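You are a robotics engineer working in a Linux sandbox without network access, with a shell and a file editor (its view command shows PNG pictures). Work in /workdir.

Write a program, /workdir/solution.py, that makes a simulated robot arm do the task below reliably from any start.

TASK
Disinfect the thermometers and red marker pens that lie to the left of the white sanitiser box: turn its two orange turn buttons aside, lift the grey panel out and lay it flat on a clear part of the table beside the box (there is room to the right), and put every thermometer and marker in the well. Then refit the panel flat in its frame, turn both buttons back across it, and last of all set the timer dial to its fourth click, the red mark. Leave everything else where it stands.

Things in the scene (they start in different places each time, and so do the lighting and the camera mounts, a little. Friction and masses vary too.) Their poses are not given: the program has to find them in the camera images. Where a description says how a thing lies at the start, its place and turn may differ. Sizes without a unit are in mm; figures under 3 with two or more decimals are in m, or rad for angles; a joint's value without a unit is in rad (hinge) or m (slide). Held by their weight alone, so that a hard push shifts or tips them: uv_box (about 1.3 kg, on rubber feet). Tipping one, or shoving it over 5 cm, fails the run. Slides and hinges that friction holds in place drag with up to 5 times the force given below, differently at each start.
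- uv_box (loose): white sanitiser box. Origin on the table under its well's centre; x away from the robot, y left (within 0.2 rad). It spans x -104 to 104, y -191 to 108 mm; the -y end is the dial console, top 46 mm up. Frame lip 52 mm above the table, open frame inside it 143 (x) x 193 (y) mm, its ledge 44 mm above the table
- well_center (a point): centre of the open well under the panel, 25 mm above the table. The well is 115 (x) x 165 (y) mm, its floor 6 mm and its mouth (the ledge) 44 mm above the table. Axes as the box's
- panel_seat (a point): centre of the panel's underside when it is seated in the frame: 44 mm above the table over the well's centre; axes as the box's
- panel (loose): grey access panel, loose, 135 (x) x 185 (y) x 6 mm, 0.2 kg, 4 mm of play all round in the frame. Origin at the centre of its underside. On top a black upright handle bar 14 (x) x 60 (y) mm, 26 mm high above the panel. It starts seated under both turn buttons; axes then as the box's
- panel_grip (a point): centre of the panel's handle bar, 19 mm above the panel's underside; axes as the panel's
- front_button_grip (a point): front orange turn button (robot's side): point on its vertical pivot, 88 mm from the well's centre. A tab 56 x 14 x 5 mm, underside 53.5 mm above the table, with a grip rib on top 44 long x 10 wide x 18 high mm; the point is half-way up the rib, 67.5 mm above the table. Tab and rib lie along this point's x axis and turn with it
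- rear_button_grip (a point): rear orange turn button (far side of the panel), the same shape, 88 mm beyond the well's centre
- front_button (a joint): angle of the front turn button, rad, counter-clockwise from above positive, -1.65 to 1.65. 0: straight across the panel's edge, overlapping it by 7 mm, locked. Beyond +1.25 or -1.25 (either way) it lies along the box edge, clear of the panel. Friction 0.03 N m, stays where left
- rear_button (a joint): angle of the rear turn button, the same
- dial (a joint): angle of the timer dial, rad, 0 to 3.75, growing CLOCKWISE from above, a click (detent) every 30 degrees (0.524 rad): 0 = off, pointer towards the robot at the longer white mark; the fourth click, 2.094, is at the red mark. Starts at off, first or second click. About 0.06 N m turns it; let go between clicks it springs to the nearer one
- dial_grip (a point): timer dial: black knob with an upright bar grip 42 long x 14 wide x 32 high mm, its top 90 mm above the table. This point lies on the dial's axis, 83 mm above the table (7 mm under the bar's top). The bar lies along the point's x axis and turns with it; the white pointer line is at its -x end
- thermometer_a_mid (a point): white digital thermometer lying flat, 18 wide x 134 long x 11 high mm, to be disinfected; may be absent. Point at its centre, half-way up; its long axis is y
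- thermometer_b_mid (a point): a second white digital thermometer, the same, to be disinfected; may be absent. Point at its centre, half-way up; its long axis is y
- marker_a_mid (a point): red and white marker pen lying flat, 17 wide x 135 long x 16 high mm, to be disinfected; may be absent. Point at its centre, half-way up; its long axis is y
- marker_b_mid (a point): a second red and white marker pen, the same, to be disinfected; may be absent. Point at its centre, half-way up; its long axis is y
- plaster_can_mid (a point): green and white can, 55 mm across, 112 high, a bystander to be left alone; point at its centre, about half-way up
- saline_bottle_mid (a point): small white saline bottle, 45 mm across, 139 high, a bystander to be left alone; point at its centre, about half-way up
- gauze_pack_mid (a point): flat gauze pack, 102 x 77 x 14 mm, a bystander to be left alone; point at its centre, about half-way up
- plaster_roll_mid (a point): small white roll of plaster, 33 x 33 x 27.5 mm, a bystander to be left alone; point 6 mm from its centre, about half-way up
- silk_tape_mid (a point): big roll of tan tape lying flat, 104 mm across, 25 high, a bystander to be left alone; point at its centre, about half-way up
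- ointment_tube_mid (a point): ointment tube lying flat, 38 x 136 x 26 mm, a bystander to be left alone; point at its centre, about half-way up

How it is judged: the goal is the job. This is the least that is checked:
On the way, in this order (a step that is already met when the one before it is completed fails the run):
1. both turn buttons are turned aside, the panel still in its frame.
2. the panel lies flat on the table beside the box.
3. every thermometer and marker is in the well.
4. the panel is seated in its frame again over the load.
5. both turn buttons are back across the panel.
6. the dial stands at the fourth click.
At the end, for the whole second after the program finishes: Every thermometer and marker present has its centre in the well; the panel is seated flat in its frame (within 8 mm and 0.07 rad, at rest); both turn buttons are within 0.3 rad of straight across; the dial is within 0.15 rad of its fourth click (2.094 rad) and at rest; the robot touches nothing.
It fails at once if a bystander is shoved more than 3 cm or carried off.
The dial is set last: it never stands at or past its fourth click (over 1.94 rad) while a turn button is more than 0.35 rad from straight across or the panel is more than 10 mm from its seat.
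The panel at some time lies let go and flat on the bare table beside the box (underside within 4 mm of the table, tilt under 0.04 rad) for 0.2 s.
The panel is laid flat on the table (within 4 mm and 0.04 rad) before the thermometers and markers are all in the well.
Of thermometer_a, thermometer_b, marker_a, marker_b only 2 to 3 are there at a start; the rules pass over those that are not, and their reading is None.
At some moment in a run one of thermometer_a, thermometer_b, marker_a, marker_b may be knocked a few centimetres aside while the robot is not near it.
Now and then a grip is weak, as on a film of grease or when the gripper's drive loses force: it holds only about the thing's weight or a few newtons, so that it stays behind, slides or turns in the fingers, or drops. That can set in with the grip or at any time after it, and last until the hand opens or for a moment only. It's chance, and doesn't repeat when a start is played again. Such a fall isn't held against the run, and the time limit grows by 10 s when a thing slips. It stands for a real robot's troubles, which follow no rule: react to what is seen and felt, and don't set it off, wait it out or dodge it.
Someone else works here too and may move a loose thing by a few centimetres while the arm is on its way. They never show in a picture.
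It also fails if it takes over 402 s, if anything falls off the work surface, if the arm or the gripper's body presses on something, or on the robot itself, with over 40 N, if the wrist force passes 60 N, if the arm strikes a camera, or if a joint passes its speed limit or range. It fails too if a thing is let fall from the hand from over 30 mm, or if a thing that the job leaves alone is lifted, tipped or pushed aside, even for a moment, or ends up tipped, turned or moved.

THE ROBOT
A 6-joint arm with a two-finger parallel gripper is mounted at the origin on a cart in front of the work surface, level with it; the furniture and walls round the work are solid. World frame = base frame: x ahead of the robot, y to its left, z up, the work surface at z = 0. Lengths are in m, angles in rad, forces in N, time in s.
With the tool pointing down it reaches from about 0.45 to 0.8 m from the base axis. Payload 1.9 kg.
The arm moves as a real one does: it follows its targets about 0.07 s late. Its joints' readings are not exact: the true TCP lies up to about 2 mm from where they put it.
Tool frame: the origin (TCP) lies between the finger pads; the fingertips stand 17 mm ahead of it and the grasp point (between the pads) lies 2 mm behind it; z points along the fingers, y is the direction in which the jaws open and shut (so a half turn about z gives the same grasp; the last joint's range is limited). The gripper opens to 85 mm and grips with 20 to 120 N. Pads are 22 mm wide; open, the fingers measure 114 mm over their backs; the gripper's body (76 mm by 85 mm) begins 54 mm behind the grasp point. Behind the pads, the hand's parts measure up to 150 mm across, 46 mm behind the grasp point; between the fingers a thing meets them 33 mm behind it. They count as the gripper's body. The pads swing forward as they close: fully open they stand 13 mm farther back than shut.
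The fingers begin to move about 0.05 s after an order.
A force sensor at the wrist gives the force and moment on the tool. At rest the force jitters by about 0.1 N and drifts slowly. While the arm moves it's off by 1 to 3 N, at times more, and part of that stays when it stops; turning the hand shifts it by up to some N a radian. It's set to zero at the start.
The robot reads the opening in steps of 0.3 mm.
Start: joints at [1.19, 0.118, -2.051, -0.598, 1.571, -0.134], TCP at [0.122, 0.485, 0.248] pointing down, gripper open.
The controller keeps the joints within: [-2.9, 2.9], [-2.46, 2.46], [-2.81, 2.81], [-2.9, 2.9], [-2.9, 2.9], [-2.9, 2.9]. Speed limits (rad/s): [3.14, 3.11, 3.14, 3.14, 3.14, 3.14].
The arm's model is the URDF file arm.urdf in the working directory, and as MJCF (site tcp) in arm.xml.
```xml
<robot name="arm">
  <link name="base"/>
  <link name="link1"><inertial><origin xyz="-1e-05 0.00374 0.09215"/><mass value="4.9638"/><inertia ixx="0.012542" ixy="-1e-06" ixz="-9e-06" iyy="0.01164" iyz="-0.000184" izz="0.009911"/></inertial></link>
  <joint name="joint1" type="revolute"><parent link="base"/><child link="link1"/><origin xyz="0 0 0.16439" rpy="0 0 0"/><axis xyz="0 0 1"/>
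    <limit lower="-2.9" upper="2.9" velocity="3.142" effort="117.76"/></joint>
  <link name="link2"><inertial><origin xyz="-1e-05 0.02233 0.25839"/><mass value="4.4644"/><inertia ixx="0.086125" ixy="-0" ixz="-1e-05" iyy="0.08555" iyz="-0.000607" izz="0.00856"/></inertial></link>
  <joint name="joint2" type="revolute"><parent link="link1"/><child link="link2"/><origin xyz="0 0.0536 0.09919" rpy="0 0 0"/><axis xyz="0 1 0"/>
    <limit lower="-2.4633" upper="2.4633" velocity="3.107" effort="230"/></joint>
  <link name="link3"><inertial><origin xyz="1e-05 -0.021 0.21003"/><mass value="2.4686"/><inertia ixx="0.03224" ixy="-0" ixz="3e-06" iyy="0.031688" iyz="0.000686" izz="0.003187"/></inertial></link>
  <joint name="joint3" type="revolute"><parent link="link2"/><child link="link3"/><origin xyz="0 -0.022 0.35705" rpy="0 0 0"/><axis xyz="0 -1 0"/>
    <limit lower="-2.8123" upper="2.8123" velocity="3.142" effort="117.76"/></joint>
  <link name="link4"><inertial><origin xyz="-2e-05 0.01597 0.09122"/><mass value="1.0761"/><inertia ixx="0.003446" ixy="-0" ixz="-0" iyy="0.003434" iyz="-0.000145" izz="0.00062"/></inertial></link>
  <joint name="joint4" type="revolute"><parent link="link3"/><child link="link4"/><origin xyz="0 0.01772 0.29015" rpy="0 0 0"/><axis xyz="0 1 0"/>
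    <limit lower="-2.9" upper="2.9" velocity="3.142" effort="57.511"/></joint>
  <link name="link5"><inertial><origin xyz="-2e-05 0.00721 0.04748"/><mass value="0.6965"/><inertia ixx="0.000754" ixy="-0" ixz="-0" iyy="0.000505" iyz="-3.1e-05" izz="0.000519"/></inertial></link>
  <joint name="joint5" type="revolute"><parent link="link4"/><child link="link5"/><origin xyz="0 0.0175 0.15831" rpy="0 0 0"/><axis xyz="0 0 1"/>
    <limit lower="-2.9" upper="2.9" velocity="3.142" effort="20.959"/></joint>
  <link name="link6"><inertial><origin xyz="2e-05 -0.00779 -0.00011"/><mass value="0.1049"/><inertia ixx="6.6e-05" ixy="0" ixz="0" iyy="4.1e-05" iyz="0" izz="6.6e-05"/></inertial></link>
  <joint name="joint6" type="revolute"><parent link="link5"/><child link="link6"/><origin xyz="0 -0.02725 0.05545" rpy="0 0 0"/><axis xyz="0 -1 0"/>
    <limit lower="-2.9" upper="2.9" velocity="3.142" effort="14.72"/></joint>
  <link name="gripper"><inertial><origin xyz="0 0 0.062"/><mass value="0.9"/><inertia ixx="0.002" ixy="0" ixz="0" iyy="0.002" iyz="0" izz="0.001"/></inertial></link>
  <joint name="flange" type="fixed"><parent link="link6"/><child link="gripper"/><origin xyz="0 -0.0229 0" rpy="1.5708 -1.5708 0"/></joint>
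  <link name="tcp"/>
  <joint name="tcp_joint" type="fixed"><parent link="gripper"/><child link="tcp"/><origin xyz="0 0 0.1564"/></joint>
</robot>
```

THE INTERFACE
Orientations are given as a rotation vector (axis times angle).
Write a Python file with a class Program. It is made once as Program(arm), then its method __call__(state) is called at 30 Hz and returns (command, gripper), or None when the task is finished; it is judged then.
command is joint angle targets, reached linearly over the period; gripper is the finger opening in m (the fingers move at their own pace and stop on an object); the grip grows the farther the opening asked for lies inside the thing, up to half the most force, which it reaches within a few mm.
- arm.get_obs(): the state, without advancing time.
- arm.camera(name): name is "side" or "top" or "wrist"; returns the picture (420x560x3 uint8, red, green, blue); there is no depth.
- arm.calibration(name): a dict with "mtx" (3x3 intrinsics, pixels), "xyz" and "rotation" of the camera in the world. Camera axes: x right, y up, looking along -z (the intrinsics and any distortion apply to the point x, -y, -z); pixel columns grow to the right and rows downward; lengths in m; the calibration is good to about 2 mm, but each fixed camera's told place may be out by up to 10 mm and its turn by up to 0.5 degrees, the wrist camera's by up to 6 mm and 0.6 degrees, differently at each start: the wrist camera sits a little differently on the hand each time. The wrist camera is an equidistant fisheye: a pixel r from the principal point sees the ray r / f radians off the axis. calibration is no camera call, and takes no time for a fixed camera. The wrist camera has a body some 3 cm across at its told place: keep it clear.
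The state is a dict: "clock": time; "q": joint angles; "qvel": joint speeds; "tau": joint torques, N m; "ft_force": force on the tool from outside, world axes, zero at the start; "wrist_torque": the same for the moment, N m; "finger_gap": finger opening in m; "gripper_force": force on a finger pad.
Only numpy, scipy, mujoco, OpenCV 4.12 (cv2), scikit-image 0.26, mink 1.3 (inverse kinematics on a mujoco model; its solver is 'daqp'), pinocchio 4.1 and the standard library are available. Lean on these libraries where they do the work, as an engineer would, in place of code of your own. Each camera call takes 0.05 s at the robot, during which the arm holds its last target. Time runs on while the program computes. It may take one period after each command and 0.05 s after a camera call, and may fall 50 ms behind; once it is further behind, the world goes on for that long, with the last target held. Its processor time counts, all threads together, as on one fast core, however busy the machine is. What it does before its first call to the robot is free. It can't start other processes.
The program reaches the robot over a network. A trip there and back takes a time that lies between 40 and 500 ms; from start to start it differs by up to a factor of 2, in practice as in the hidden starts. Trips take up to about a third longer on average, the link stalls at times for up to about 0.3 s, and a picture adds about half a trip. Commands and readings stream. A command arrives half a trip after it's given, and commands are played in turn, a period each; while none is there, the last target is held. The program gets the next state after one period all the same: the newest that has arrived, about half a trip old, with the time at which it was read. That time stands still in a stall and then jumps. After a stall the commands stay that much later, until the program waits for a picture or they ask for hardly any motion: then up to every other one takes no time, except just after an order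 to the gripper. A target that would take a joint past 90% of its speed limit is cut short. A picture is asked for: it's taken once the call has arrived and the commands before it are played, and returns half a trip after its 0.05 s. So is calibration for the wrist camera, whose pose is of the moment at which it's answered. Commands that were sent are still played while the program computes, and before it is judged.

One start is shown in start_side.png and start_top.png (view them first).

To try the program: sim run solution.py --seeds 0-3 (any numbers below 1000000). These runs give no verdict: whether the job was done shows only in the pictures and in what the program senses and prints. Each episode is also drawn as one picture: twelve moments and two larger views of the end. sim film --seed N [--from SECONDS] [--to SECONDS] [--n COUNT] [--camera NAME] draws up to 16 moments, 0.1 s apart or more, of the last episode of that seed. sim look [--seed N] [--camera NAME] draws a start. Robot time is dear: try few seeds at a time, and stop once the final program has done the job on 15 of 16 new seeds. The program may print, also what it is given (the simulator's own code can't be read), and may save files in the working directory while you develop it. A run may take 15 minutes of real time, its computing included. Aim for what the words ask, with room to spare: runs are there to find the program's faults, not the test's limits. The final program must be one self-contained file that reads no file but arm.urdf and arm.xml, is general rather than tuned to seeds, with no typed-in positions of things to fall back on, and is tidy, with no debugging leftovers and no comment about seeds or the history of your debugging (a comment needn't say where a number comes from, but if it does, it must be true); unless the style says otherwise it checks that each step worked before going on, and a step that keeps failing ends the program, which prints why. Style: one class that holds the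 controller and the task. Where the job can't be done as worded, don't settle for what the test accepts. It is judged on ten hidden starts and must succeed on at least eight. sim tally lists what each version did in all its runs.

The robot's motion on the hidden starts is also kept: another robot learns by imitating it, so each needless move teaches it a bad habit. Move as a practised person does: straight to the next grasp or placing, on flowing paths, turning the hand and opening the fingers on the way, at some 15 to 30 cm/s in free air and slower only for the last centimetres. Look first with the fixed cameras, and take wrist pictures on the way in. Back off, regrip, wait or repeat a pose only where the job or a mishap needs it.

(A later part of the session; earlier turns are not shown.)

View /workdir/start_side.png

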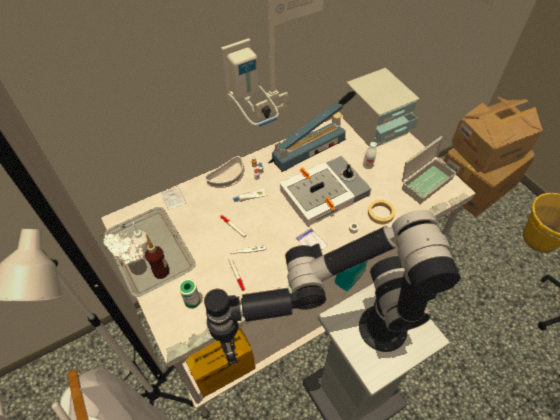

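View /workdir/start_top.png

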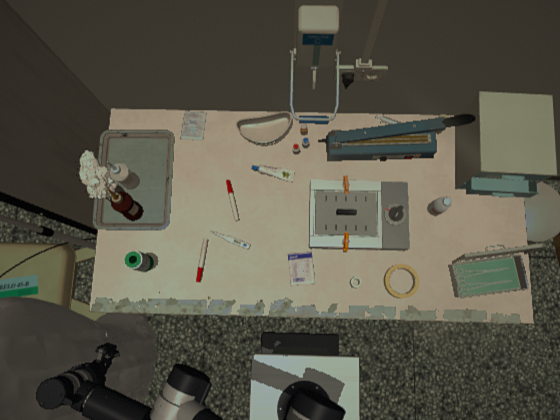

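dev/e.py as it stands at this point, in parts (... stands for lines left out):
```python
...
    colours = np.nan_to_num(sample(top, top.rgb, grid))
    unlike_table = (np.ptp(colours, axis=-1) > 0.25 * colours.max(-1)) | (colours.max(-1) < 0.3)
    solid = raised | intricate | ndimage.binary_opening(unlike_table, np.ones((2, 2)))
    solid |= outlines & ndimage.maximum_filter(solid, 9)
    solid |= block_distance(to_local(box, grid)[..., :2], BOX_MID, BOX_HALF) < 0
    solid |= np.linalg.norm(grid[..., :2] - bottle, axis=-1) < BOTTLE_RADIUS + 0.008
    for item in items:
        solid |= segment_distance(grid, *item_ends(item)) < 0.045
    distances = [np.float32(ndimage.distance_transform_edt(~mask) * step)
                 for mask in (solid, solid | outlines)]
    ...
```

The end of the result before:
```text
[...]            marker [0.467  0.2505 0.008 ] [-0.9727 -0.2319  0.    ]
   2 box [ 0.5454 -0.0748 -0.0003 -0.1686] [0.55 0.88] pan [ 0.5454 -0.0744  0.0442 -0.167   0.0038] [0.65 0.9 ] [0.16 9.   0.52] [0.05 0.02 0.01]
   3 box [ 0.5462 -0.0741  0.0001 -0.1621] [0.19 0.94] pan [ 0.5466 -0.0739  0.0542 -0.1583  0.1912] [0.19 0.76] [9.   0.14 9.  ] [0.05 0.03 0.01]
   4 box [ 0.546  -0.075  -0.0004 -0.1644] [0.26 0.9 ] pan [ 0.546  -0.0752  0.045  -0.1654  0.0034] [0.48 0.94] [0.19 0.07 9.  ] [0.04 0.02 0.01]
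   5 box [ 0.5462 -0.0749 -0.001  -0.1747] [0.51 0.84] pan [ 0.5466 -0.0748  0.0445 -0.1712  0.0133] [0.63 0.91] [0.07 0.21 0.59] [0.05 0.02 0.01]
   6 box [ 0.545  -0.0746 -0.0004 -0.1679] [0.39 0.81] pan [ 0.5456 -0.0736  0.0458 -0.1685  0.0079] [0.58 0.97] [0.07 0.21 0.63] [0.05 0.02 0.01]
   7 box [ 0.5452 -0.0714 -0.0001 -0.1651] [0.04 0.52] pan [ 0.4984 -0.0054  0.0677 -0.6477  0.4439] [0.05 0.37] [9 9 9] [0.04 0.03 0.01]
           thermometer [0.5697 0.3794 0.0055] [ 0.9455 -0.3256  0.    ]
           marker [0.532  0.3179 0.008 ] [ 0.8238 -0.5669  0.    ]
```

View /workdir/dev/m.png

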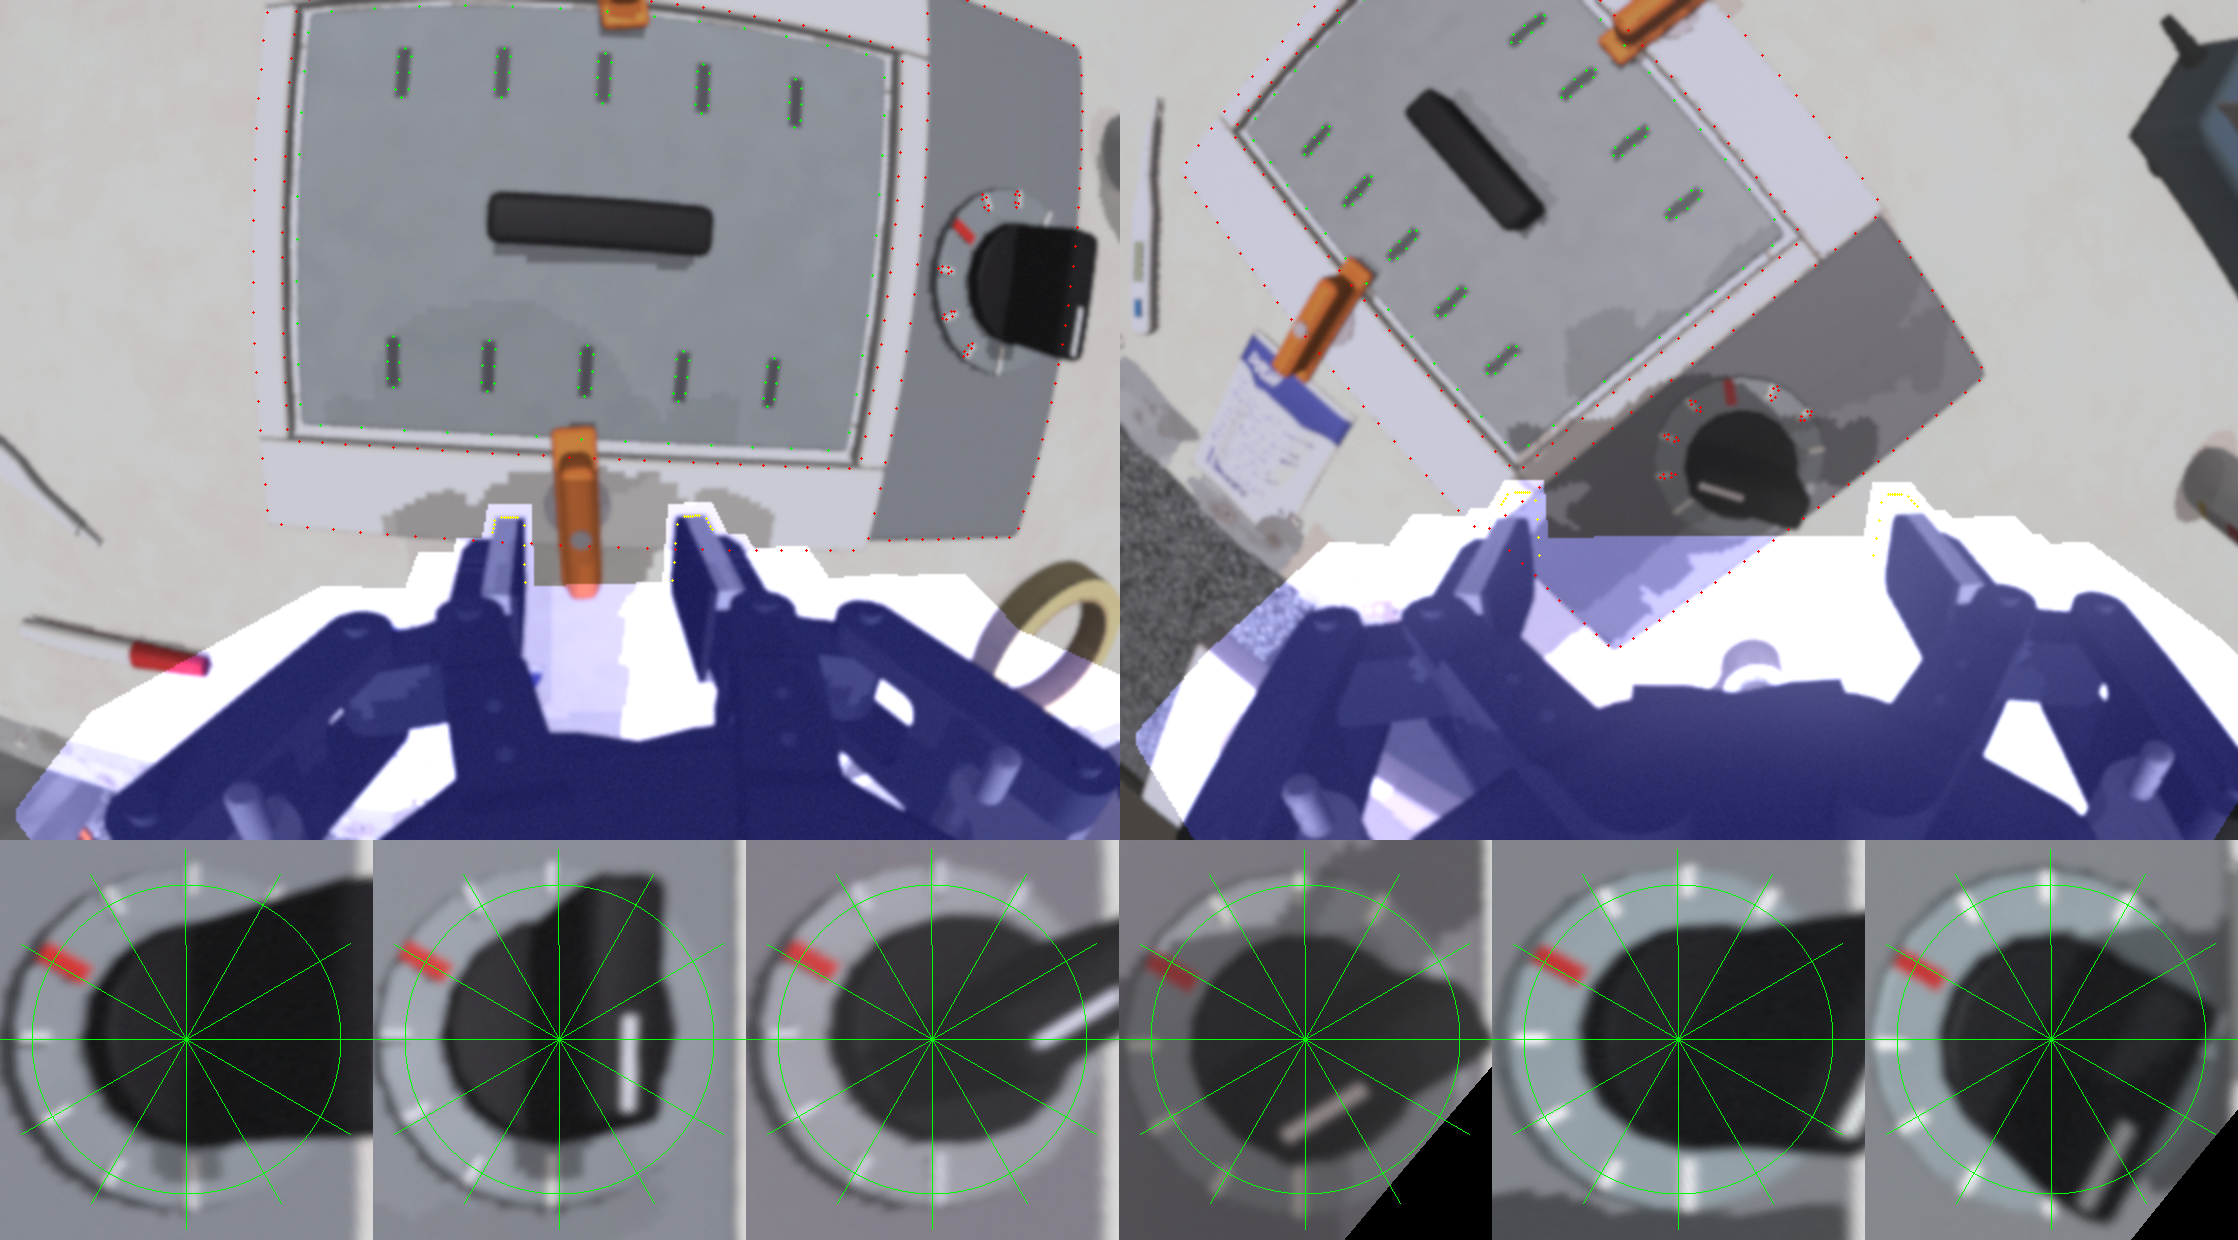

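```bash
cd /workdir; cat > dev/e.py <<'E'
from ed import sub
sub('dev/p1.py',
("def hand_solids","def colour_mask"),'''def hand_solids(gap):
    """Corners of the hand's convex pieces in the tool frame, at an opening of up to 50 mm."""
    y = gap / 2
    finger = [lattice((-0.011, 0.011), (y, y + 0.007), (-0.022, 0.016)),
              lattice((-0.008, 0.008), (y, y + 0.013), (-0.022, 0.005)),
              lattice((-0.019, 0.019), (y + 0.002, y + 0.016), (-0.045, -0.030)),
              np.vstack([lattice((-0.014, 0.014), (y + 0.002, y + 0.033), (-0.028,)),
                         lattice((-0.015, 0.015), (0.012, 0.062 + gap / 12), (-0.072, -0.090))])]
    body = np.vstack([lattice((-0.015, 0.015), (-0.03, 0.03), (-0.066,)),
                      lattice((-0.036, 0.036), (-0.03, 0.0, 0.03), (-0.098,))])
    return finger + [piece * (1, -1, 1) for piece in finger] + [body]


''',
("def panel_edges","def box_edges"),'''def panel_edges(eye):
    """The panel's border, slots and handle as seen from a point in its frame."""
    slots = [rim((x, y), (0.008, 0.002), PANEL_THICK, 0.005)
             for x in (-0.045, 0.045) for y in 0.03 * np.arange(-2, 3)]
    foot = rim((0, 0), (0.007, 0.030), PANEL_THICK, 0.003)
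    crown = rim((0, 0), (0.0067, 0.0297), 0.031, 0.003)
    return np.vstack([rim((0, 0), PANEL_HALF - 0.0005, PANEL_THICK, 0.008), *slots,
                      foot[facing(foot, eye) > 0], crown[facing(crown, eye) < 0]])


''',
"rim((-0.031, 0)","rim((-0.0315, 0)",
("def box_part","def find_box"),'''def model_part(view, model, pose, play=STANDING):
    return Part(model(to_local(pose, view.pose[:3, 3])), pose, play)


def track(view, model, pose, reach=0.06, turn=0.4):
    """The pose of a thing that stands level at or near a known pose, and how well it fits."""
    (near,), _, (share,) = fit(view, [model_part(view, model, pose)])
    moved, _ = search(view, model_part(view, model, pose).edges, pose, reach,
                      np.arange(-turn, turn + 0.01, 0.04))
    if np.abs(moved - near)[:2, 3].max() > 0.004 or abs(yaw_of(moved) - yaw_of(near)) > 0.04:
        (moved,), _, (moved_share,) = fit(view, [model_part(view, model, moved)])
        if moved_share > share + 0.05:
            near, share = moved, moved_share
    return flat_pose(*near[:2, 3], pose[2, 3], yaw_of(near)), share


''',
"[box_part(view, guess)], reaches=(0.007, 0.005))","[model_part(view, box_edges, guess)],\n                                       reaches=(0.007, 0.005))",
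("def button_angle","def dial_angle"),'''def button_angle(view, box, name, expected):
    """A turn button's angle, or None when it cannot be seen."""
    pivot = box @ transform((*BUTTONS[name], 0))
    grid = plane_grid((-0.045, 0.045, -0.045, 0.045), 0.066, 0.001)
    points = to_world(pivot, grid)
    orange = sample(view, np.float32(colour_mask(view, "orange")), points) > 0.5
    in_sight = np.isfinite(sample(view, view.grey, points))
    if orange.sum() < 200:
        return None
    seen = angle = bar_shape(grid[orange])[1]
    eye = to_local(pivot, view.pose[:3, 3])
    solids = (lattice((-0.028, 0.028), (-0.007, 0.007), (0.0535, 0.0585)),
              lattice((-0.021, 0.021), (-0.005, 0.005), (0.0585, RIB_TOP)))
    for _ in range(4):   # perspective skews the outline: turn the model until it looks the same
        drawn = np.zeros(orange.shape, np.uint8)
        for solid in solids:
            corners = to_world(flat_pose(0, 0, 0, angle), solid)
            corners = eye + (corners - eye) * (0.066 - eye[2]) / (corners[:, 2:] - eye[2])
            cells = np.int32(((corners - grid[0, 0]) * 1000).round())[:, 1::-1].copy()
            cv2.fillConvexPoly(drawn, cv2.convexHull(cells), 1)
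        if in_sight[drawn > 0].mean() < 0.55:
            return None
        angle += half_turn_near(seen - bar_shape(grid[(drawn > 0) & in_sight])[1], 0)
    return half_turn_near(angle, expected)


''',
"    return angle if contrast > 0.12 else None\n",'''    if contrast < 0.12:
        return None
    pointer = inverted(rim((-0.011, 0), (0.0085, 0.0015), DIAL_TOP, 0.0015))
    (pose,), _, _ = fit(view, [Part(pointer, box @ flat_pose(*DIAL, 0, -angle), STANDING)],
                        reaches=(0.003, 0.002))
    return half_turn_near(yaw_of(box) - yaw_of(pose), angle)
''',
"    solid |= outlines & ndi",'''    cap = on_plane(top, project(top, np.append(bottle, BOTTLE_TOP)), 0.0)
    solid &= segment_distance(grid[..., :2], bottle, cap[:2]) > BOTTLE_RADIUS + 0.015
    solid |= outlines & ndi''',"*item_ends(item)) < 0.045","*item_ends(item)) < 0.035",
"    return pose @ flat_pose((i - n) * step, (j - n) * step, 0, turns[k]), scores.max() / len(edges)","    return pose @ flat_pose((i - n) * step, (j - n) * step, 0, turns[k])",
"    moved, _ = search(view, model_part(view, model, pose).edges, pose, reach,\n                      np","    moved = search(view, model_part(view, model, pose).edges, pose, reach,\n                   np",
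"# How far a fit",'''# The hand. Heights are the TCP's.
TOOL_DOWN = np.diag([1.0, -1.0, -1.0, 1.0])
TIP_AHEAD = 0.017
BUTTON_GRASP_Z, DIAL_GRASP_Z = 0.0795, 0.089
PANEL_GRASP_Z, ITEM_GRASP_Z = 0.027, 0.0205             # above the thing's underside
OPENING = 0.036
ASIDE = -1.5                                           # where an opened turn button is left
TRIES = 4

PERIOD = 1 / 30
SPEED, ACCELERATION = 0.28, 0.9
PATH_SCALE = np.array([1, 1, 1, 0.14, 0.25, 0.25])     # path length per m and per rad
BUMP_FORCE = 9.0

# How far a fit''')
E
PYTHONPATH=dev python3 dev/e.py
cat > dev/p2.py <<'E'


# ---------------------------------------------------------------- planning
# A hand pose is (x, y, z, yaw, tilt about x, tilt about y). Its frame has z pointing up the
# fingers, x towards the wrist camera, and y along the jaws' travel.

def hand_pose(xy, z, yaw):
    return np.array([xy[0], xy[1], z, yaw, 0.0, 0.0])


def frame_of(hand):
    return transform(hand[:3], (*hand[4:], 0)) @ flat_pose(0, 0, 0, hand[3])


def hand_of(frame):
    lean = np.cross((0, 0, 1), frame[:3, 2])
    lean *= tilt_of(frame) / max(np.linalg.norm(lean), 1e-9)
    return np.array([*frame[:3, 3], yaw_of(transform((0, 0, 0), -lean) @ frame), *lean[:2]])


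def raised(hand, height):
    return hand + (0, 0, height, 0, 0, 0)


def timed_path(waypoints, radii, creep, creep_speed):
    """Hand poses, one per period, along the waypoints with their corners rounded by the radii.

    The last `creep` metres are taken at `creep_speed`.
    """
    corners = np.array(waypoints) * PATH_SCALE
    t = np.linspace(0, 1, 60)[:, None]
    pieces = [corners[:1]]
    for before, corner, after, radius in zip(corners, corners[1:], corners[2:], radii):
        ends = []
        for neighbour, outer in ((before, corners[0]), (after, corners[-1])):
            most = 1.0 if np.array_equal(neighbour, outer) else 0.5
            leg = neighbour - corner
            ends.append(corner + leg * min(most, radius / max(np.linalg.norm(leg), 1e-9)))
        pieces.append((1 - t) ** 2 * ends[0] + 2 * t * (1 - t) * corner + t ** 2 * ends[1])
    points = np.vstack(pieces + [corners[-1:]])
    along = np.append(0, np.cumsum(np.linalg.norm(np.diff(points, axis=0), axis=1)))
    if along[-1] < 1e-4:
        return np.array(waypoints[-1:])

    def at(distances):
        return np.column_stack([np.interp(distances, along, column) for column in points.T])

    s = np.linspace(0, along[-1], 200)
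    bend = np.linalg.norm(np.gradient(np.gradient(at(s), s, axis=0), s, axis=0), axis=1)
    limit = np.clip(np.sqrt(1.5 * ACCELERATION / (bend + 1e-9)), 0.05, SPEED)
    limit[s > s[-1] - creep] = creep_speed
    limit[[0, -1]] = 0
    speed = np.sqrt((limit ** 2 + 2 * ACCELERATION * np.abs(s - s[:, None])).min(1))
    times = np.append(0, np.cumsum(2 * np.diff(s) / (speed[1:] + speed[:-1])))
    progress = np.interp(np.arange(-3, times[-1] / PERIOD + 5) * PERIOD, times, s)
    return at(np.convolve(progress, np.array([1, 2, 2, 2, 1]) / 8, "valid")) / PATH_SCALE


def in_well(box, item):
    """Whether the item lies within the well's mouth from end to end."""
    return block_distance(to_local(box, item_ends(item))[:, :2], 0, WELL_HALF).max() < 0.004


def panel_grasp(panel):
    return hand_of(panel @ flat_pose(0, 0, PANEL_GRASP_Z, -np.pi / 2))


class Program:
    """The task, written as generators that yield one (joint targets, opening) per period."""

    def __init__(self, arm):
        self.arm = arm
        model = mujoco.MjModel.from_xml_path("arm.xml")
        self.commanded, self.measured = mink.Configuration(model), mink.Configuration(model)
        self.reach_task = mink.FrameTask("tcp", "site", position_cost=1.0, orientation_cost=0.3)
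        self.limits = [mink.ConfigurationLimit(model, min_distance_from_limits=0.03)]
        self.state = self.hand = self.opening = None
        self.held_width = None     # the finger gap on the thing in hand
        self.mount = self.wrist_mtx = self.top = None
        self.box = self.panel = self.spot = self.bottle = self.can = None
        self.buttons, self.dial = {}, CLICK
        self.items, self.item_count, self.stowed = [], 0, []
        self.steps = self.run()

    def __call__(self, state):
        self.state = state
        try:
            return next(self.steps, None)
        except RuntimeError as reason:
            print(f"Stopped: {reason}.")
            return None

    def run(self):
        self.survey()
        yield from self.unlock()
        yield from self.lay_panel_aside()
        yield from self.load_well()
        yield from self.refit_panel()
        yield from self.lock()
        yield from self.set_dial()
        print(f"Done: {self.item_count} items in the well, panel locked, "
              f"dial at {self.dial:.2f} rad.")

    # ------------------------------------------------------------ motion

    def tool_at(self, q):
        self.measured.update(q)
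        return self.measured.get_transform_frame_to_world("tcp", "site").as_matrix()

    def command(self, hand):
        self.hand, self.view = hand, None
        self.reach_task.set_target(mink.SE3.from_matrix(frame_of(hand) @ TOOL_DOWN))
        for _ in range(2):
            step = mink.solve_ik(self.commanded, [self.reach_task], 1.0, "daqp", 1e-8,
                                 limits=self.limits)
            self.commanded.integrate_inplace(step, 1.0)
        return self.commanded.q, self.opening

    def wait(self, seconds):
        for _ in range(round(seconds / PERIOD)):
            yield self.commanded.q, self.opening

    def dropped(self):
        return self.held_width is not None and self.state["finger_gap"] < 0.003

    def travel(self, goal, rise=0.022, height=0.0, opening=None):
        """Go straight up by `rise`, then over to the goal at no less than `height`.

        Returns False, having stopped early, if the thing in hand is lost.
        """
        start = self.hand
        height = max(height, min(goal[2], start[2] + rise + 0.06))
        lift, drop = max(height - start[2], 0), max(height - goal[2], 0)
        path = timed_path([start, raised(start, lift), raised(goal, drop), goal],
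                          [max(lift - rise, 0.01), max(drop, 0.01)], 0.0, SPEED)
        for i, hand in enumerate(path):
            if self.dropped():
                for ahead in np.cumsum(np.linspace(0.9, 0.1, 9)):
                    yield self.command(np.array([np.interp(i - 1 + ahead, range(len(path)), column)
                                                 for column in path.T]))
                return False
            if opening is not None and hand[2] >= start[2] + 0.9 * min(rise, lift) - 0.001:
                self.opening = opening
            yield self.command(hand)
        return not self.dropped()

    def descend(self, goal, straight, creep=0.008, creep_speed=0.04):
        """Go down to the goal, the last `straight` metres plumb; False if something is in the way."""
        above = raised(goal, min(straight + 0.015, self.hand[2] - goal[2]))
        resting = self.state["ft_force"][2]
        for hand in timed_path([self.hand, above, goal], [0.015], creep, creep_speed):
            if self.state["ft_force"][2] - resting > BUMP_FORCE:
                yield self.command(raised(self.hand, 0.003))
                return False
            yield self.command(hand)
        return True

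    def grip(self, width):
        """Close on a thing of about this width; True if it is there and firmly held."""
        self.opening = 0.0
        for _ in range(round(1.6 / PERIOD)):
            yield from self.wait(PERIOD)
            if self.state["gripper_force"] > 30 or self.state["finger_gap"] < 0.002:
                break
        gap = self.state["finger_gap"]
        if abs(gap - width) < 0.007 and self.state["gripper_force"] > 15:
            self.held_width = gap
            return True
        print(f"Poor grip: gap {1000 * gap:.1f} mm, force {self.state['gripper_force']:.0f} N.")
        yield from self.release()
        return False

    def release(self, opening=OPENING):
        self.opening, self.held_width = opening, None
        yield from self.wait(0.27)

    def height_over(self, goal, radius):
        """Height of the tallest thing within a radius of the straight way to the goal."""
        things = [(to_world(self.box, (*DIAL, 0))[:2], 0.022, DIAL_TOP),
                  (self.bottle, BOTTLE_RADIUS, BOTTLE_TOP), (self.can, CAN_RADIUS, CAN_TOP)]
        return max([RIB_TOP] + [top for xy, size, top in things if xy is not None and
                                segment_distance(xy, self.hand[:2], goal[:2]) < size + radius])

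    def hover(self, goal, rise=0.022):
        """Take the empty hand to a pose over the work, and return the wrist camera's view there."""
        if self.view is None or np.abs((goal - self.hand) * PATH_SCALE).max() > 0.05:
            height = self.height_over(goal, 0.045) + TIP_AHEAD + 0.018
            yield from self.travel(goal, rise, height, OPENING)
            yield from self.look()
        return self.view

    # ------------------------------------------------------------ seeing

    def fixed_view(self, name):
        told = self.arm.calibration(name)
        return make_view(self.arm.camera(name), transform(told["xyz"], told["rotation"]),
                         told["mtx"], False)

    def top_view(self):
        return make_view(self.arm.camera("top"), self.top.pose, self.top.mtx, False)

    def wrist_view(self):
        """The wrist camera's whole view, and the tool's pose when it was taken."""
        picture = self.arm.camera("wrist")
        self.state = self.arm.get_obs()
        q = self.state["q"] - 0.04 * self.state["qvel"]
        if np.abs(q - self.commanded.q).max() > 0.012:   # a stale reading, from before the stop
            q = self.commanded.q
        tool = self.tool_at(q)
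        return make_view(picture, tool @ self.mount, self.wrist_mtx, True), tool

    def look(self):
        """Take a wrist picture, which stays in self.view until the hand moves."""
        yield from self.wait(0.1)
        view, tool = self.wrist_view()
        self.view = self.without_hand(view, tool)
        return tool @ TOOL_DOWN

    def without_hand(self, view, tool):
        return hide(view, [to_world(tool, s) for s in hand_solids(self.state["finger_gap"])], 3)

    def survey(self):
        """Find everything roughly with the fixed cameras."""
        self.commanded.update(self.state["q"])
        tool = self.tool_at(self.state["q"])
        self.hand, self.opening, self.view = hand_of(tool @ TOOL_DOWN), OPENING, None
        self.top, side = self.fixed_view("top"), self.fixed_view("side")
        told = self.arm.calibration("wrist")
        self.mount = np.linalg.inv(tool) @ transform(told["xyz"], told["rotation"])
        self.wrist_mtx = told["mtx"]
        self.box, box_from_side = find_box(self.top), find_box(side)
        if self.box is None:
            raise RuntimeError("the top camera does not show the box")
        if box_from_side is not None:
            side = aligned(side, box_from_side, self.box)
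        self.buttons = {name: button_angle(self.top, self.box, name, 0) or 0.0 for name in BUTTONS}
        self.items = [item for item in find_items(self.top)
                      if to_local(self.box, item.centre)[1] > 0 and not self.over_box(item.centre)]
        self.item_count = len(self.items)
        if not self.items:
            raise RuntimeError("no thermometer or marker is to be seen left of the box")
        self.bottle, self.can = find_bottle([self.top, side], self.box), find_can(self.top)
        self.spot = find_clear_spot(self.top, side, self.box, self.bottle, self.items)
        if self.spot is None:
            raise RuntimeError("there is no clear place for the panel beside the box")

    def over_box(self, point):
        return block_distance(to_local(self.box, point)[..., :2], BOX_MID, BOX_HALF).min() < 0

    def calibrate(self):
        """On the way in, place the wrist camera by the fingertips and the top camera by the box."""
        for attempt in range(TRIES):
            over = to_world(self.box, (-0.075 + 0.015 * attempt, 0, 0))
            yield from self.travel(hand_pose(over, 0.16 + 0.015 * attempt,
                                             yaw_of(self.box) + self.buttons["front"]))
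            yield from self.wait(0.2)
            view, tool = self.wrist_view()
            tips = Part(fingertip_edges(self.state["finger_gap"]), tool, FIXED)
            view = aligned(view, search(view, tips.edges, tool, 0.011, np.zeros(1), 0.0005), tool)
            seat = self.box @ transform((0, 0, LEDGE_Z))
            panel = search(view, model_part(view, panel_edges, seat).edges, seat, 0.06,
                           np.linspace(-0.3, 0.3, 25))
            parts = [tips, model_part(view, panel_edges, panel, STANDING * (1, 1, 0, 0, 0, 1)),
                     model_part(view, box_edges, panel @ transform((0, 0, -LEDGE_Z)))]
            (_, panel, box), camera, shares = fit(view, parts, MOUNT_PLAY,
                                                  (0.004, 0.003, 0.002, 0.0015))
            if min(shares) > 0.55:
                break
        else:
            raise RuntimeError("the wrist camera does not show the box clearly")
        self.mount = np.linalg.inv(tool) @ camera
        self.view = self.without_hand(view._replace(pose=camera), tool)
        box = flat_pose(*box[:2, 3], 0, yaw_of(box))
        shift = box[:3, 3] - self.box[:3, 3]
        self.top, self.spot = aligned(self.top, self.box, box), transform(shift) @ self.spot
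        self.items = [item._replace(centre=item.centre + shift) for item in self.items]
        self.bottle, self.can = self.bottle + shift[:2], find_can(self.top)
        self.box, self.panel = box, panel

    def see_box(self, view):
        box, share = track(view, box_edges, self.box, 0.05, 0.2)
        if share > 0.45:
            self.box = box

    def see_buttons(self, view):
        for name, expected in self.buttons.items():
            angle = button_angle(view, self.box, name, expected)
            self.buttons[name] = expected if angle is None else angle

    def see_panel(self, view):
        """Update the panel's pose, level or not; False if it is not in the picture."""
        level = LEDGE_Z if self.over_box(self.panel[:3, 3]) else 0.0
        flat, flat_share = track(view, panel_edges,
                                 flat_pose(*self.panel[:2, 3], level, yaw_of(self.panel)))
        (free,), _, (share,) = fit(view, [model_part(view, panel_edges, flat, LOOSE)])
        if max(share, flat_share) < 0.6:
            return False
        self.panel = flat if abs(free[2, 3] - level) < 0.0035 and tilt_of(free) < 0.04 else free
        return True

    def panel_seated(self):
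        offset = np.linalg.inv(self.box) @ self.panel
        return (np.abs(offset[:2, 3]).max() < 0.006 and abs(offset[2, 3] - LEDGE_Z) < 0.002
                and tilt_of(offset) < 0.02)

    def panel_on_table(self):
        return abs(self.panel[2, 3]) < 0.002 and tilt_of(self.panel) < 0.02

    # ------------------------------------------------------------ buttons and dial

    def knob_pose(self, pivot, z, angle):
        return hand_pose(to_world(self.box, (*pivot, 0)), z, yaw_of(self.box) + angle)

    def twist(self, pivot, z, width, start, end):
        """Grasp a bar on an upright pivot of the box, turn it between two angles and let go."""
        if ((yield from self.descend(self.knob_pose(pivot, z, start), 0.02))
                and (yield from self.grip(width))):
            for hand in timed_path([self.hand, self.knob_pose(pivot, z, end)], [], np.inf, 0.22):
                yield self.command(hand)
            yield from self.release()

    def over_button(self, name):
        return (yield from self.hover(self.knob_pose(BUTTONS[name], 0.125, self.buttons[name])))

    def turn_buttons(self, goal):
        for name in BUTTONS:
            if abs(self.buttons[name] - goal) > 0.18:
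                view = yield from self.over_button(name)
                self.see_box(view)
                self.see_buttons(view)
                yield from self.twist(BUTTONS[name], BUTTON_GRASP_Z, RIB_WIDTH,
                                      self.buttons[name], goal)
                self.buttons[name] = goal

    def buttons_at(self, view, goal):
        """Whether the view shows both buttons at this angle."""
        angles = {name: button_angle(view, self.box, name, ASIDE / 2) for name in BUTTONS}
        self.buttons.update({name: angle for name, angle in angles.items() if angle is not None})
        return all(angle is not None and abs(angle - goal) <= 0.18 for angle in angles.values())

    def unlock(self):
        yield from self.calibrate()
        for _ in range(TRIES):
            yield from self.turn_buttons(ASIDE)
            view = yield from self.over_panel()
            self.see_box(view)
            if self.buttons_at(view, ASIDE):
                return
        raise RuntimeError("the turn buttons would not turn aside")

    def over_dial(self):
        view = yield from self.hover(self.knob_pose(DIAL, 0.14, -self.dial))
        self.see_box(view)
        angle = dial_angle(view, self.box)
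        if angle is None:
            raise RuntimeError("the dial's pointer cannot be seen")
        self.dial = angle

    def lock(self):
        for _ in range(TRIES):
            yield from self.turn_buttons(0.0)
            yield from self.over_dial()
            if self.buttons_at(self.top_view(), 0.0):
                return
        raise RuntimeError("the turn buttons would not turn across the panel")

    def set_dial(self):
        for _ in range(TRIES):
            yield from self.twist(DIAL, DIAL_GRASP_Z, BAR_WIDTH, -self.dial, -4 * CLICK)
            self.dial = yaw_of(self.box) - self.hand[3]
            yield from self.over_dial()
            if abs(self.dial - 4 * CLICK) < 0.1:
                return
        raise RuntimeError("the dial would not go to its fourth click")

    # ------------------------------------------------------------ panel

    def over_panel(self):
        """Hover over the panel and find it."""
        for height in (0.095, 0.2):
            goal = hand_pose(self.panel[:3, 3], self.panel[2, 3] + height,
                             yaw_of(self.panel) - np.pi / 2)
            view = yield from self.hover(goal)
            if self.see_panel(view):
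                return view
        raise RuntimeError("the panel cannot be found")

    def carry_panel(self, to_seat):
        """Take the panel under the hand to its seat or its spot, and let go of it."""
        grasp = panel_grasp(self.panel)
        if not ((yield from self.descend(grasp, 0.026)) and (yield from self.grip(BAR_WIDTH))):
            return
        in_hand = np.linalg.inv(frame_of(grasp)) @ self.panel
        target = self.box @ transform((0, 0, LEDGE_Z)) if to_seat else self.spot
        goal = raised(panel_grasp(target), 0.04)
        height = self.height_over(goal, 0.085) + PANEL_GRASP_Z + 0.022
        if (yield from self.travel(goal, height - grasp[2] - 0.04, height)):
            frame = yield from self.look()
            in_hand = self.panel_in_hand(frame, in_hand)
            if to_seat:
                outline = lattice((-0.0675, 0, 0.0675), np.linspace(-0.0925, 0.0925, 7), (0.003,))
                self.see_box(hide(self.view, [to_world(frame @ in_hand, outline)], 4))
                target = self.box @ transform((0, 0, LEDGE_Z))
            yield from self.descend(raised(hand_of(target @ np.linalg.inv(in_hand)), 0.001), 0.02,
                                    0.009 if to_seat else 0.004, 0.015)
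        self.panel = frame_of(self.hand) @ in_hand
        yield from self.release()

    def panel_in_hand(self, frame, expected):
        """The held panel's pose in the hand's frame: it may have slid or swung between the pads."""
        part = model_part(self.view, panel_edges, frame @ expected,
                          np.array([0.001, 0.02, 0.02, 0.3, 0.003, 0.01]))
        (panel,), _, (share,) = fit(self.view, [part])
        seen = np.linalg.inv(frame) @ panel
        if share < 0.5:
            return expected
        if abs(seen[2, 3] - expected[2, 3]) < 0.0025 and tilt_of(seen) < 0.03:
            return flat_pose(*seen[:2, 3], expected[2, 3], yaw_of(seen))
        return seen

    def lay_panel_aside(self):
        for _ in range(TRIES):
            yield from self.carry_panel(to_seat=False)
            yield from self.look()
            if not (self.see_panel(self.view) and self.panel_on_table()):
                yield from self.over_panel()
            if self.panel_on_table():
                return
        raise RuntimeError("the panel could not be laid flat on the table")

    def refit_panel(self):
        for _ in range(TRIES):
            yield from self.carry_panel(to_seat=True)
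            view = yield from self.over_button("front")
            self.see_box(view)
            if not (self.see_panel(view) and self.panel_seated()):
                self.see_box((yield from self.over_panel()))
            if self.panel_seated():
                return
        raise RuntimeError("the panel would not sit flat in its frame")

    # ------------------------------------------------------------ thermometers and markers

    def clearance(self, points):
        """Least distance of the points from the box, the can and the items still on the table."""
        local = to_local(self.box, points)
        distances = [block_distance(local, (*BOX_MID, 0), (*BOX_HALF, LIP_Z))]
        distances += [block_distance(local, (*pivot, 0), (0.009, 0.028, RIB_TOP))
                      for pivot in BUTTONS.values()]
        distances += [segment_distance(points, *item_ends(item)) - ITEM_WIDTH / 2
                      for item in self.items]
        if self.can is not None:
            distances.append(np.maximum(np.linalg.norm(points[:, :2] - self.can, axis=1)
                                        - CAN_RADIUS, points[:, 2] - CAN_TOP))
        return np.min(distances)

    def item_grasp(self, item):
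        """The hand pose and opening that take the item by its middle with room round the hand."""
        bearing = np.arctan2(item.centre[1], item.centre[0])
        yaw = half_turn_near(np.arctan2(item.axis[1], item.axis[0]), bearing - 0.95)
        z = item.centre[2] - ITEM_HEIGHT[item.kind] / 2 + ITEM_GRASP_Z
        options = []
        for opening in (OPENING, 0.028):
            body = np.vstack(hand_solids(opening)) * (1, -1, -1)
            for slide, skew in itertools.product((0, 0.01, -0.01, 0.02), (0, 0.2, -0.2)):
                point = item.centre + (GRASP_AHEAD[item.kind] + slide) * item.axis
                hand = hand_pose(point, z, yaw + skew)
                room = min(self.clearance(to_world(frame_of(hand), body)), 0.008)
                cost = 0.1 * abs(slide) + 0.015 * abs(skew) + 0.3 * (OPENING - opening)
                options.append((room - cost, hand, opening))
        return max(options, key=lambda option: option[0])[1:]

    def over_item(self, item):
        """Hover over where the item was and return it as it lies now; None if it is not there."""
        goal = self.item_grasp(item)[0]
        for height, reach in ((0.095, 0.06), (0.22, 0.2)):
            view = yield from self.hover(hand_pose(goal, height, goal[3]), 0.05)
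            found = [seen for seen in find_items(view) if seen.kind == item.kind
                     and not in_well(self.box, seen)
                     and np.linalg.norm(seen.centre - item.centre) < reach]
            if found:
                return min(found, key=lambda seen: np.linalg.norm(seen.centre - item.centre))
        return None

    def well_contents(self, view):
        return [item for item in find_items(view, FLOOR_Z) if in_well(self.box, item)]

    def free_lane(self, contents):
        """Where across the well to lay the next item, and how high its underside must stay."""
        lanes = np.linspace(-0.026, 0.026, 27)
        room, tops = np.full(len(lanes), 0.06), np.zeros(len(lanes))
        for item in contents:
            across = to_local(self.box, item_ends(item))[:, 0]
            gaps = np.maximum(across.min() - lanes, lanes - across.max())
            room = np.minimum(room, gaps)
            under = ITEM_HEIGHT[item.kind] - 0.003 * (gaps > 0.02)
            tops = np.maximum(tops, under * (gaps < 0.034))
        return lanes[room.argmax()], FLOOR_Z + 0.002 + tops[room.argmax()]

    def stow(self, item):
        """Put one item into the well, following it if it is moved or lost on the way."""
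        for _ in range(TRIES):
            item = yield from self.over_item(item)
            if item is None:
                return
            grasp, self.opening = self.item_grasp(item)
            if not ((yield from self.descend(grasp, 0.03, 0.014))
                    and (yield from self.grip(ITEM_WIDTH - 0.001))):
                continue
            ahead = to_local(frame_of(grasp), item.centre)[0]
            goal = self.knob_pose((0, 0.035), 0.125, -np.pi / 2)
            height = self.height_over(goal, ITEM_HALF + 0.015) + ITEM_GRASP_Z + 0.025
            if (yield from self.travel(goal, 0.05, height)):
                frame = yield from self.look()
                held = lattice(ahead + np.linspace(-0.08, 0.08, 5), (-0.009, 0.009), (-0.02, -0.004))
                view = hide(self.view, [to_world(frame, held)], 3)
                self.see_box(view)
                contents = self.well_contents(view)
                if len(contents) >= len(self.stowed):
                    self.stowed = contents
                lane, z = self.free_lane(contents + self.stowed)
                goal = self.knob_pose((lane, ahead), z + ITEM_GRASP_Z, -np.pi / 2)
                yield from self.descend(goal, 0.05)
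                yield from self.release(self.held_width + 0.007)
                self.stowed.append(Item(item.kind, to_world(self.box, (lane, 0, z)), self.box[:3, 1]))
                return
            print(f"The {item.kind} slipped from the fingers.")
            yield from self.release()
            item = item._replace(centre=self.hand[:3] * (1, 1, 0))
        raise RuntimeError(f"the {item.kind} could not be put into the well")

    def load_well(self):
        for _ in range(TRIES):
            while self.items:
                yield from self.stow(self.items.pop(0))
            view = yield from self.hover(hand_pose(self.hand, 0.15, self.hand[3]))
            self.see_box(view)
            inside = max(len(self.well_contents(view)), len(self.stowed))
            yield from self.over_panel()
            self.items = [item for item in find_items(self.top_view())
                          if not self.over_box(item.centre)]
            if not self.items and inside >= self.item_count:
                return
        raise RuntimeError("not every thermometer and marker is in the well")
E
cat > dev/dbg.py <<'E'


import pickle as _pk, time as _tm
np.set_printoptions(precision=4,suppress=True,linewidth=200)
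_fit=fit
_L=[]
class _Arm:
    def __init__(s,a,p): s.a=a;s.p=p
    def get_obs(s): return s.a.get_obs()
    def calibration(s,n): return s.a.calibration(n)
    def camera(s,n):
        im=s.a.camera(n);p=s.p;st=s.a.get_obs()
        p.pics.append(dict(name=n,im=im,st=st,qc=p.commanded.q,mount=p.mount,box=p.box,panel=p.panel,top=None if p.top is None else (p.top.pose,p.top.mtx)));_L.append(f"{st['clock']:.1f} pic{len(p.pics)-1} {n} hand {p.hand[:4]} qerr {np.abs(st['q']-p.commanded.q).max():.4f}");return im
def _wrap(name,fmt):
    f=globals()[name]
    def g(*a,**k):
        r=f(*a,**k);_L.append(f'      {name} {fmt(r,a)}');return r
    globals()[name]=g
_wrap('fit',lambda r,a:[f"n{len(pt.edges)} {np.r_[p[:3,3],yaw_of(p),tilt_of(p)]} {s:.2f}" for p,s,pt in zip(r[0],r[2],a[1])])
_wrap('button_angle',lambda r,a:(a[2],r and round(float(r),3)));_wrap('dial_angle',lambda r,a:r)
_wrap('find_items',lambda r,a:[f'{i.kind[0]} {i.centre} {i.axis[:2]}' for i in r])
_P=Program
class Program(_P):
    def __init__(s,arm): super().__init__(_Arm(arm,s));s.pics=[];s.log=[];_L.clear()
    def __call__(s,st):
        r=None
        try:
            r=super().__call__(st);s.log.append((st,r,s.hand));return r
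        finally:
            if r is None:_pk.dump((s.pics,s.log,_L),open('dev/last.pkl','wb'))
E
cat > dev/go.sh <<'E'
cd /workdir; cat dev/p1.py dev/p2.py > solution.py; cat solution.py dev/dbg.py $EXTRA > dev/sol_dbg.py; mkdir -p dev/r
for s in "$@"; do rm -f dev/last.pkl; sim run dev/sol_dbg.py --seeds $s | grep -v '^1 run'; [ -f dev/last.pkl ] && mv dev/last.pkl dev/r/s$s.pkl; done
E
cat > dev/show.py <<'E'
import pickle,sys,cv2,numpy as np
pics,log,L=pickle.load(open(f'dev/r/s{sys.argv[1]}.pkl','rb'))
if len(sys.argv)<3:print('\n'.join(L))
ims=[]
for k,p in enumerate(pics):
    if k<2:continue
    a=cv2.resize(cv2.convertScaleAbs(p['im'][...,::-1],alpha=1.3),(400,300),interpolation=cv2.INTER_AREA);cv2.putText(a,f"{k} {p['st']['clock']:.1f}",(5,290),0,.7,(0,255,255),2);ims.append(a)
while len(ims)%5:ims.append(ims[0]*0)
g=np.full((400,2000,3),255,np.uint8);t=np.array([l[0]['clock'] for l in log]);x=t/t[-1]*1999
for s in range(0,int(t[-1]),5):cv2.putText(g,str(s),(int(s/t[-1]*1999),395),0,.5,0)
for y in range(-20,70,10):cv2.line(g,(0,300-4*y),(2000,300-4*y),(220,220,220))
H=np.array([l[2][:3] for l in log]);sp=np.r_[0,np.linalg.norm(np.diff(H,axis=0),axis=1)*3000]
for v,c in(([l[0]['ft_force'][2] for l in log],(0,0,255)),([np.hypot(*l[0]['ft_force'][:2]) for l in log],(255,0,255)),([l[0]['gripper_force'] for l in log],(0,150,0)),([l[0]['finger_gap']*1e3 for l in log],(255,0,0)),(sp,(150,150,150))):cv2.polylines(g,[np.int32(np.c_[x,300-4*np.array(v)])],False,c)
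cv2.imwrite('dev/m.png',np.vstack([np.hstack(ims[i:i+5]) for i in range(0,len(ims),5)]+[g]))
E
python3 dev/t1.py | grep -E '^(2|25|44) '; bash dev/go.sh 0; python3 dev/show.py 0
```

View /workdir/dev/m.png

```text
2 True tmmm mm True 1.0 [0.18, 0.14] [0.04 0.02 0.02 0.1 ]
25 True mm mm True 1.0 [0.0, -0.12] [0.03 0.01 0.02 0.09]
44 True tm m True 1.0 [0.01, -0.16] [0.03 0.01 0.02 0.08]
seed 0: stopped at 69.44 s: the force at the wrist passed 60 N (69.44 s, 0.52 s of it while the program computed)
  peaks (forces smoothed over 0.04 s; joint_speed as a share of its limit): {'wrist_N': 60.38, 'joint_speed': 0.52}; upsets: ['thermometer_a knocked at 51.0 s']
seed 0 drawn, picture: /workdir/pics/film_14_0.png
Traceback (most recent call last):
  File "/workdir/dev/show.py", line 2, in <module>
    pics,log,L=pickle.load(open(f'dev/r/s{sys.argv[1]}.pkl','rb'))
                           ~~~~^^^^^^^^^^^^^^^^^^^^^^^^^^^^^^^^^^
FileNotFoundError: [Errno 2] No such file or directory: 'dev/r/s0.pkl'
```

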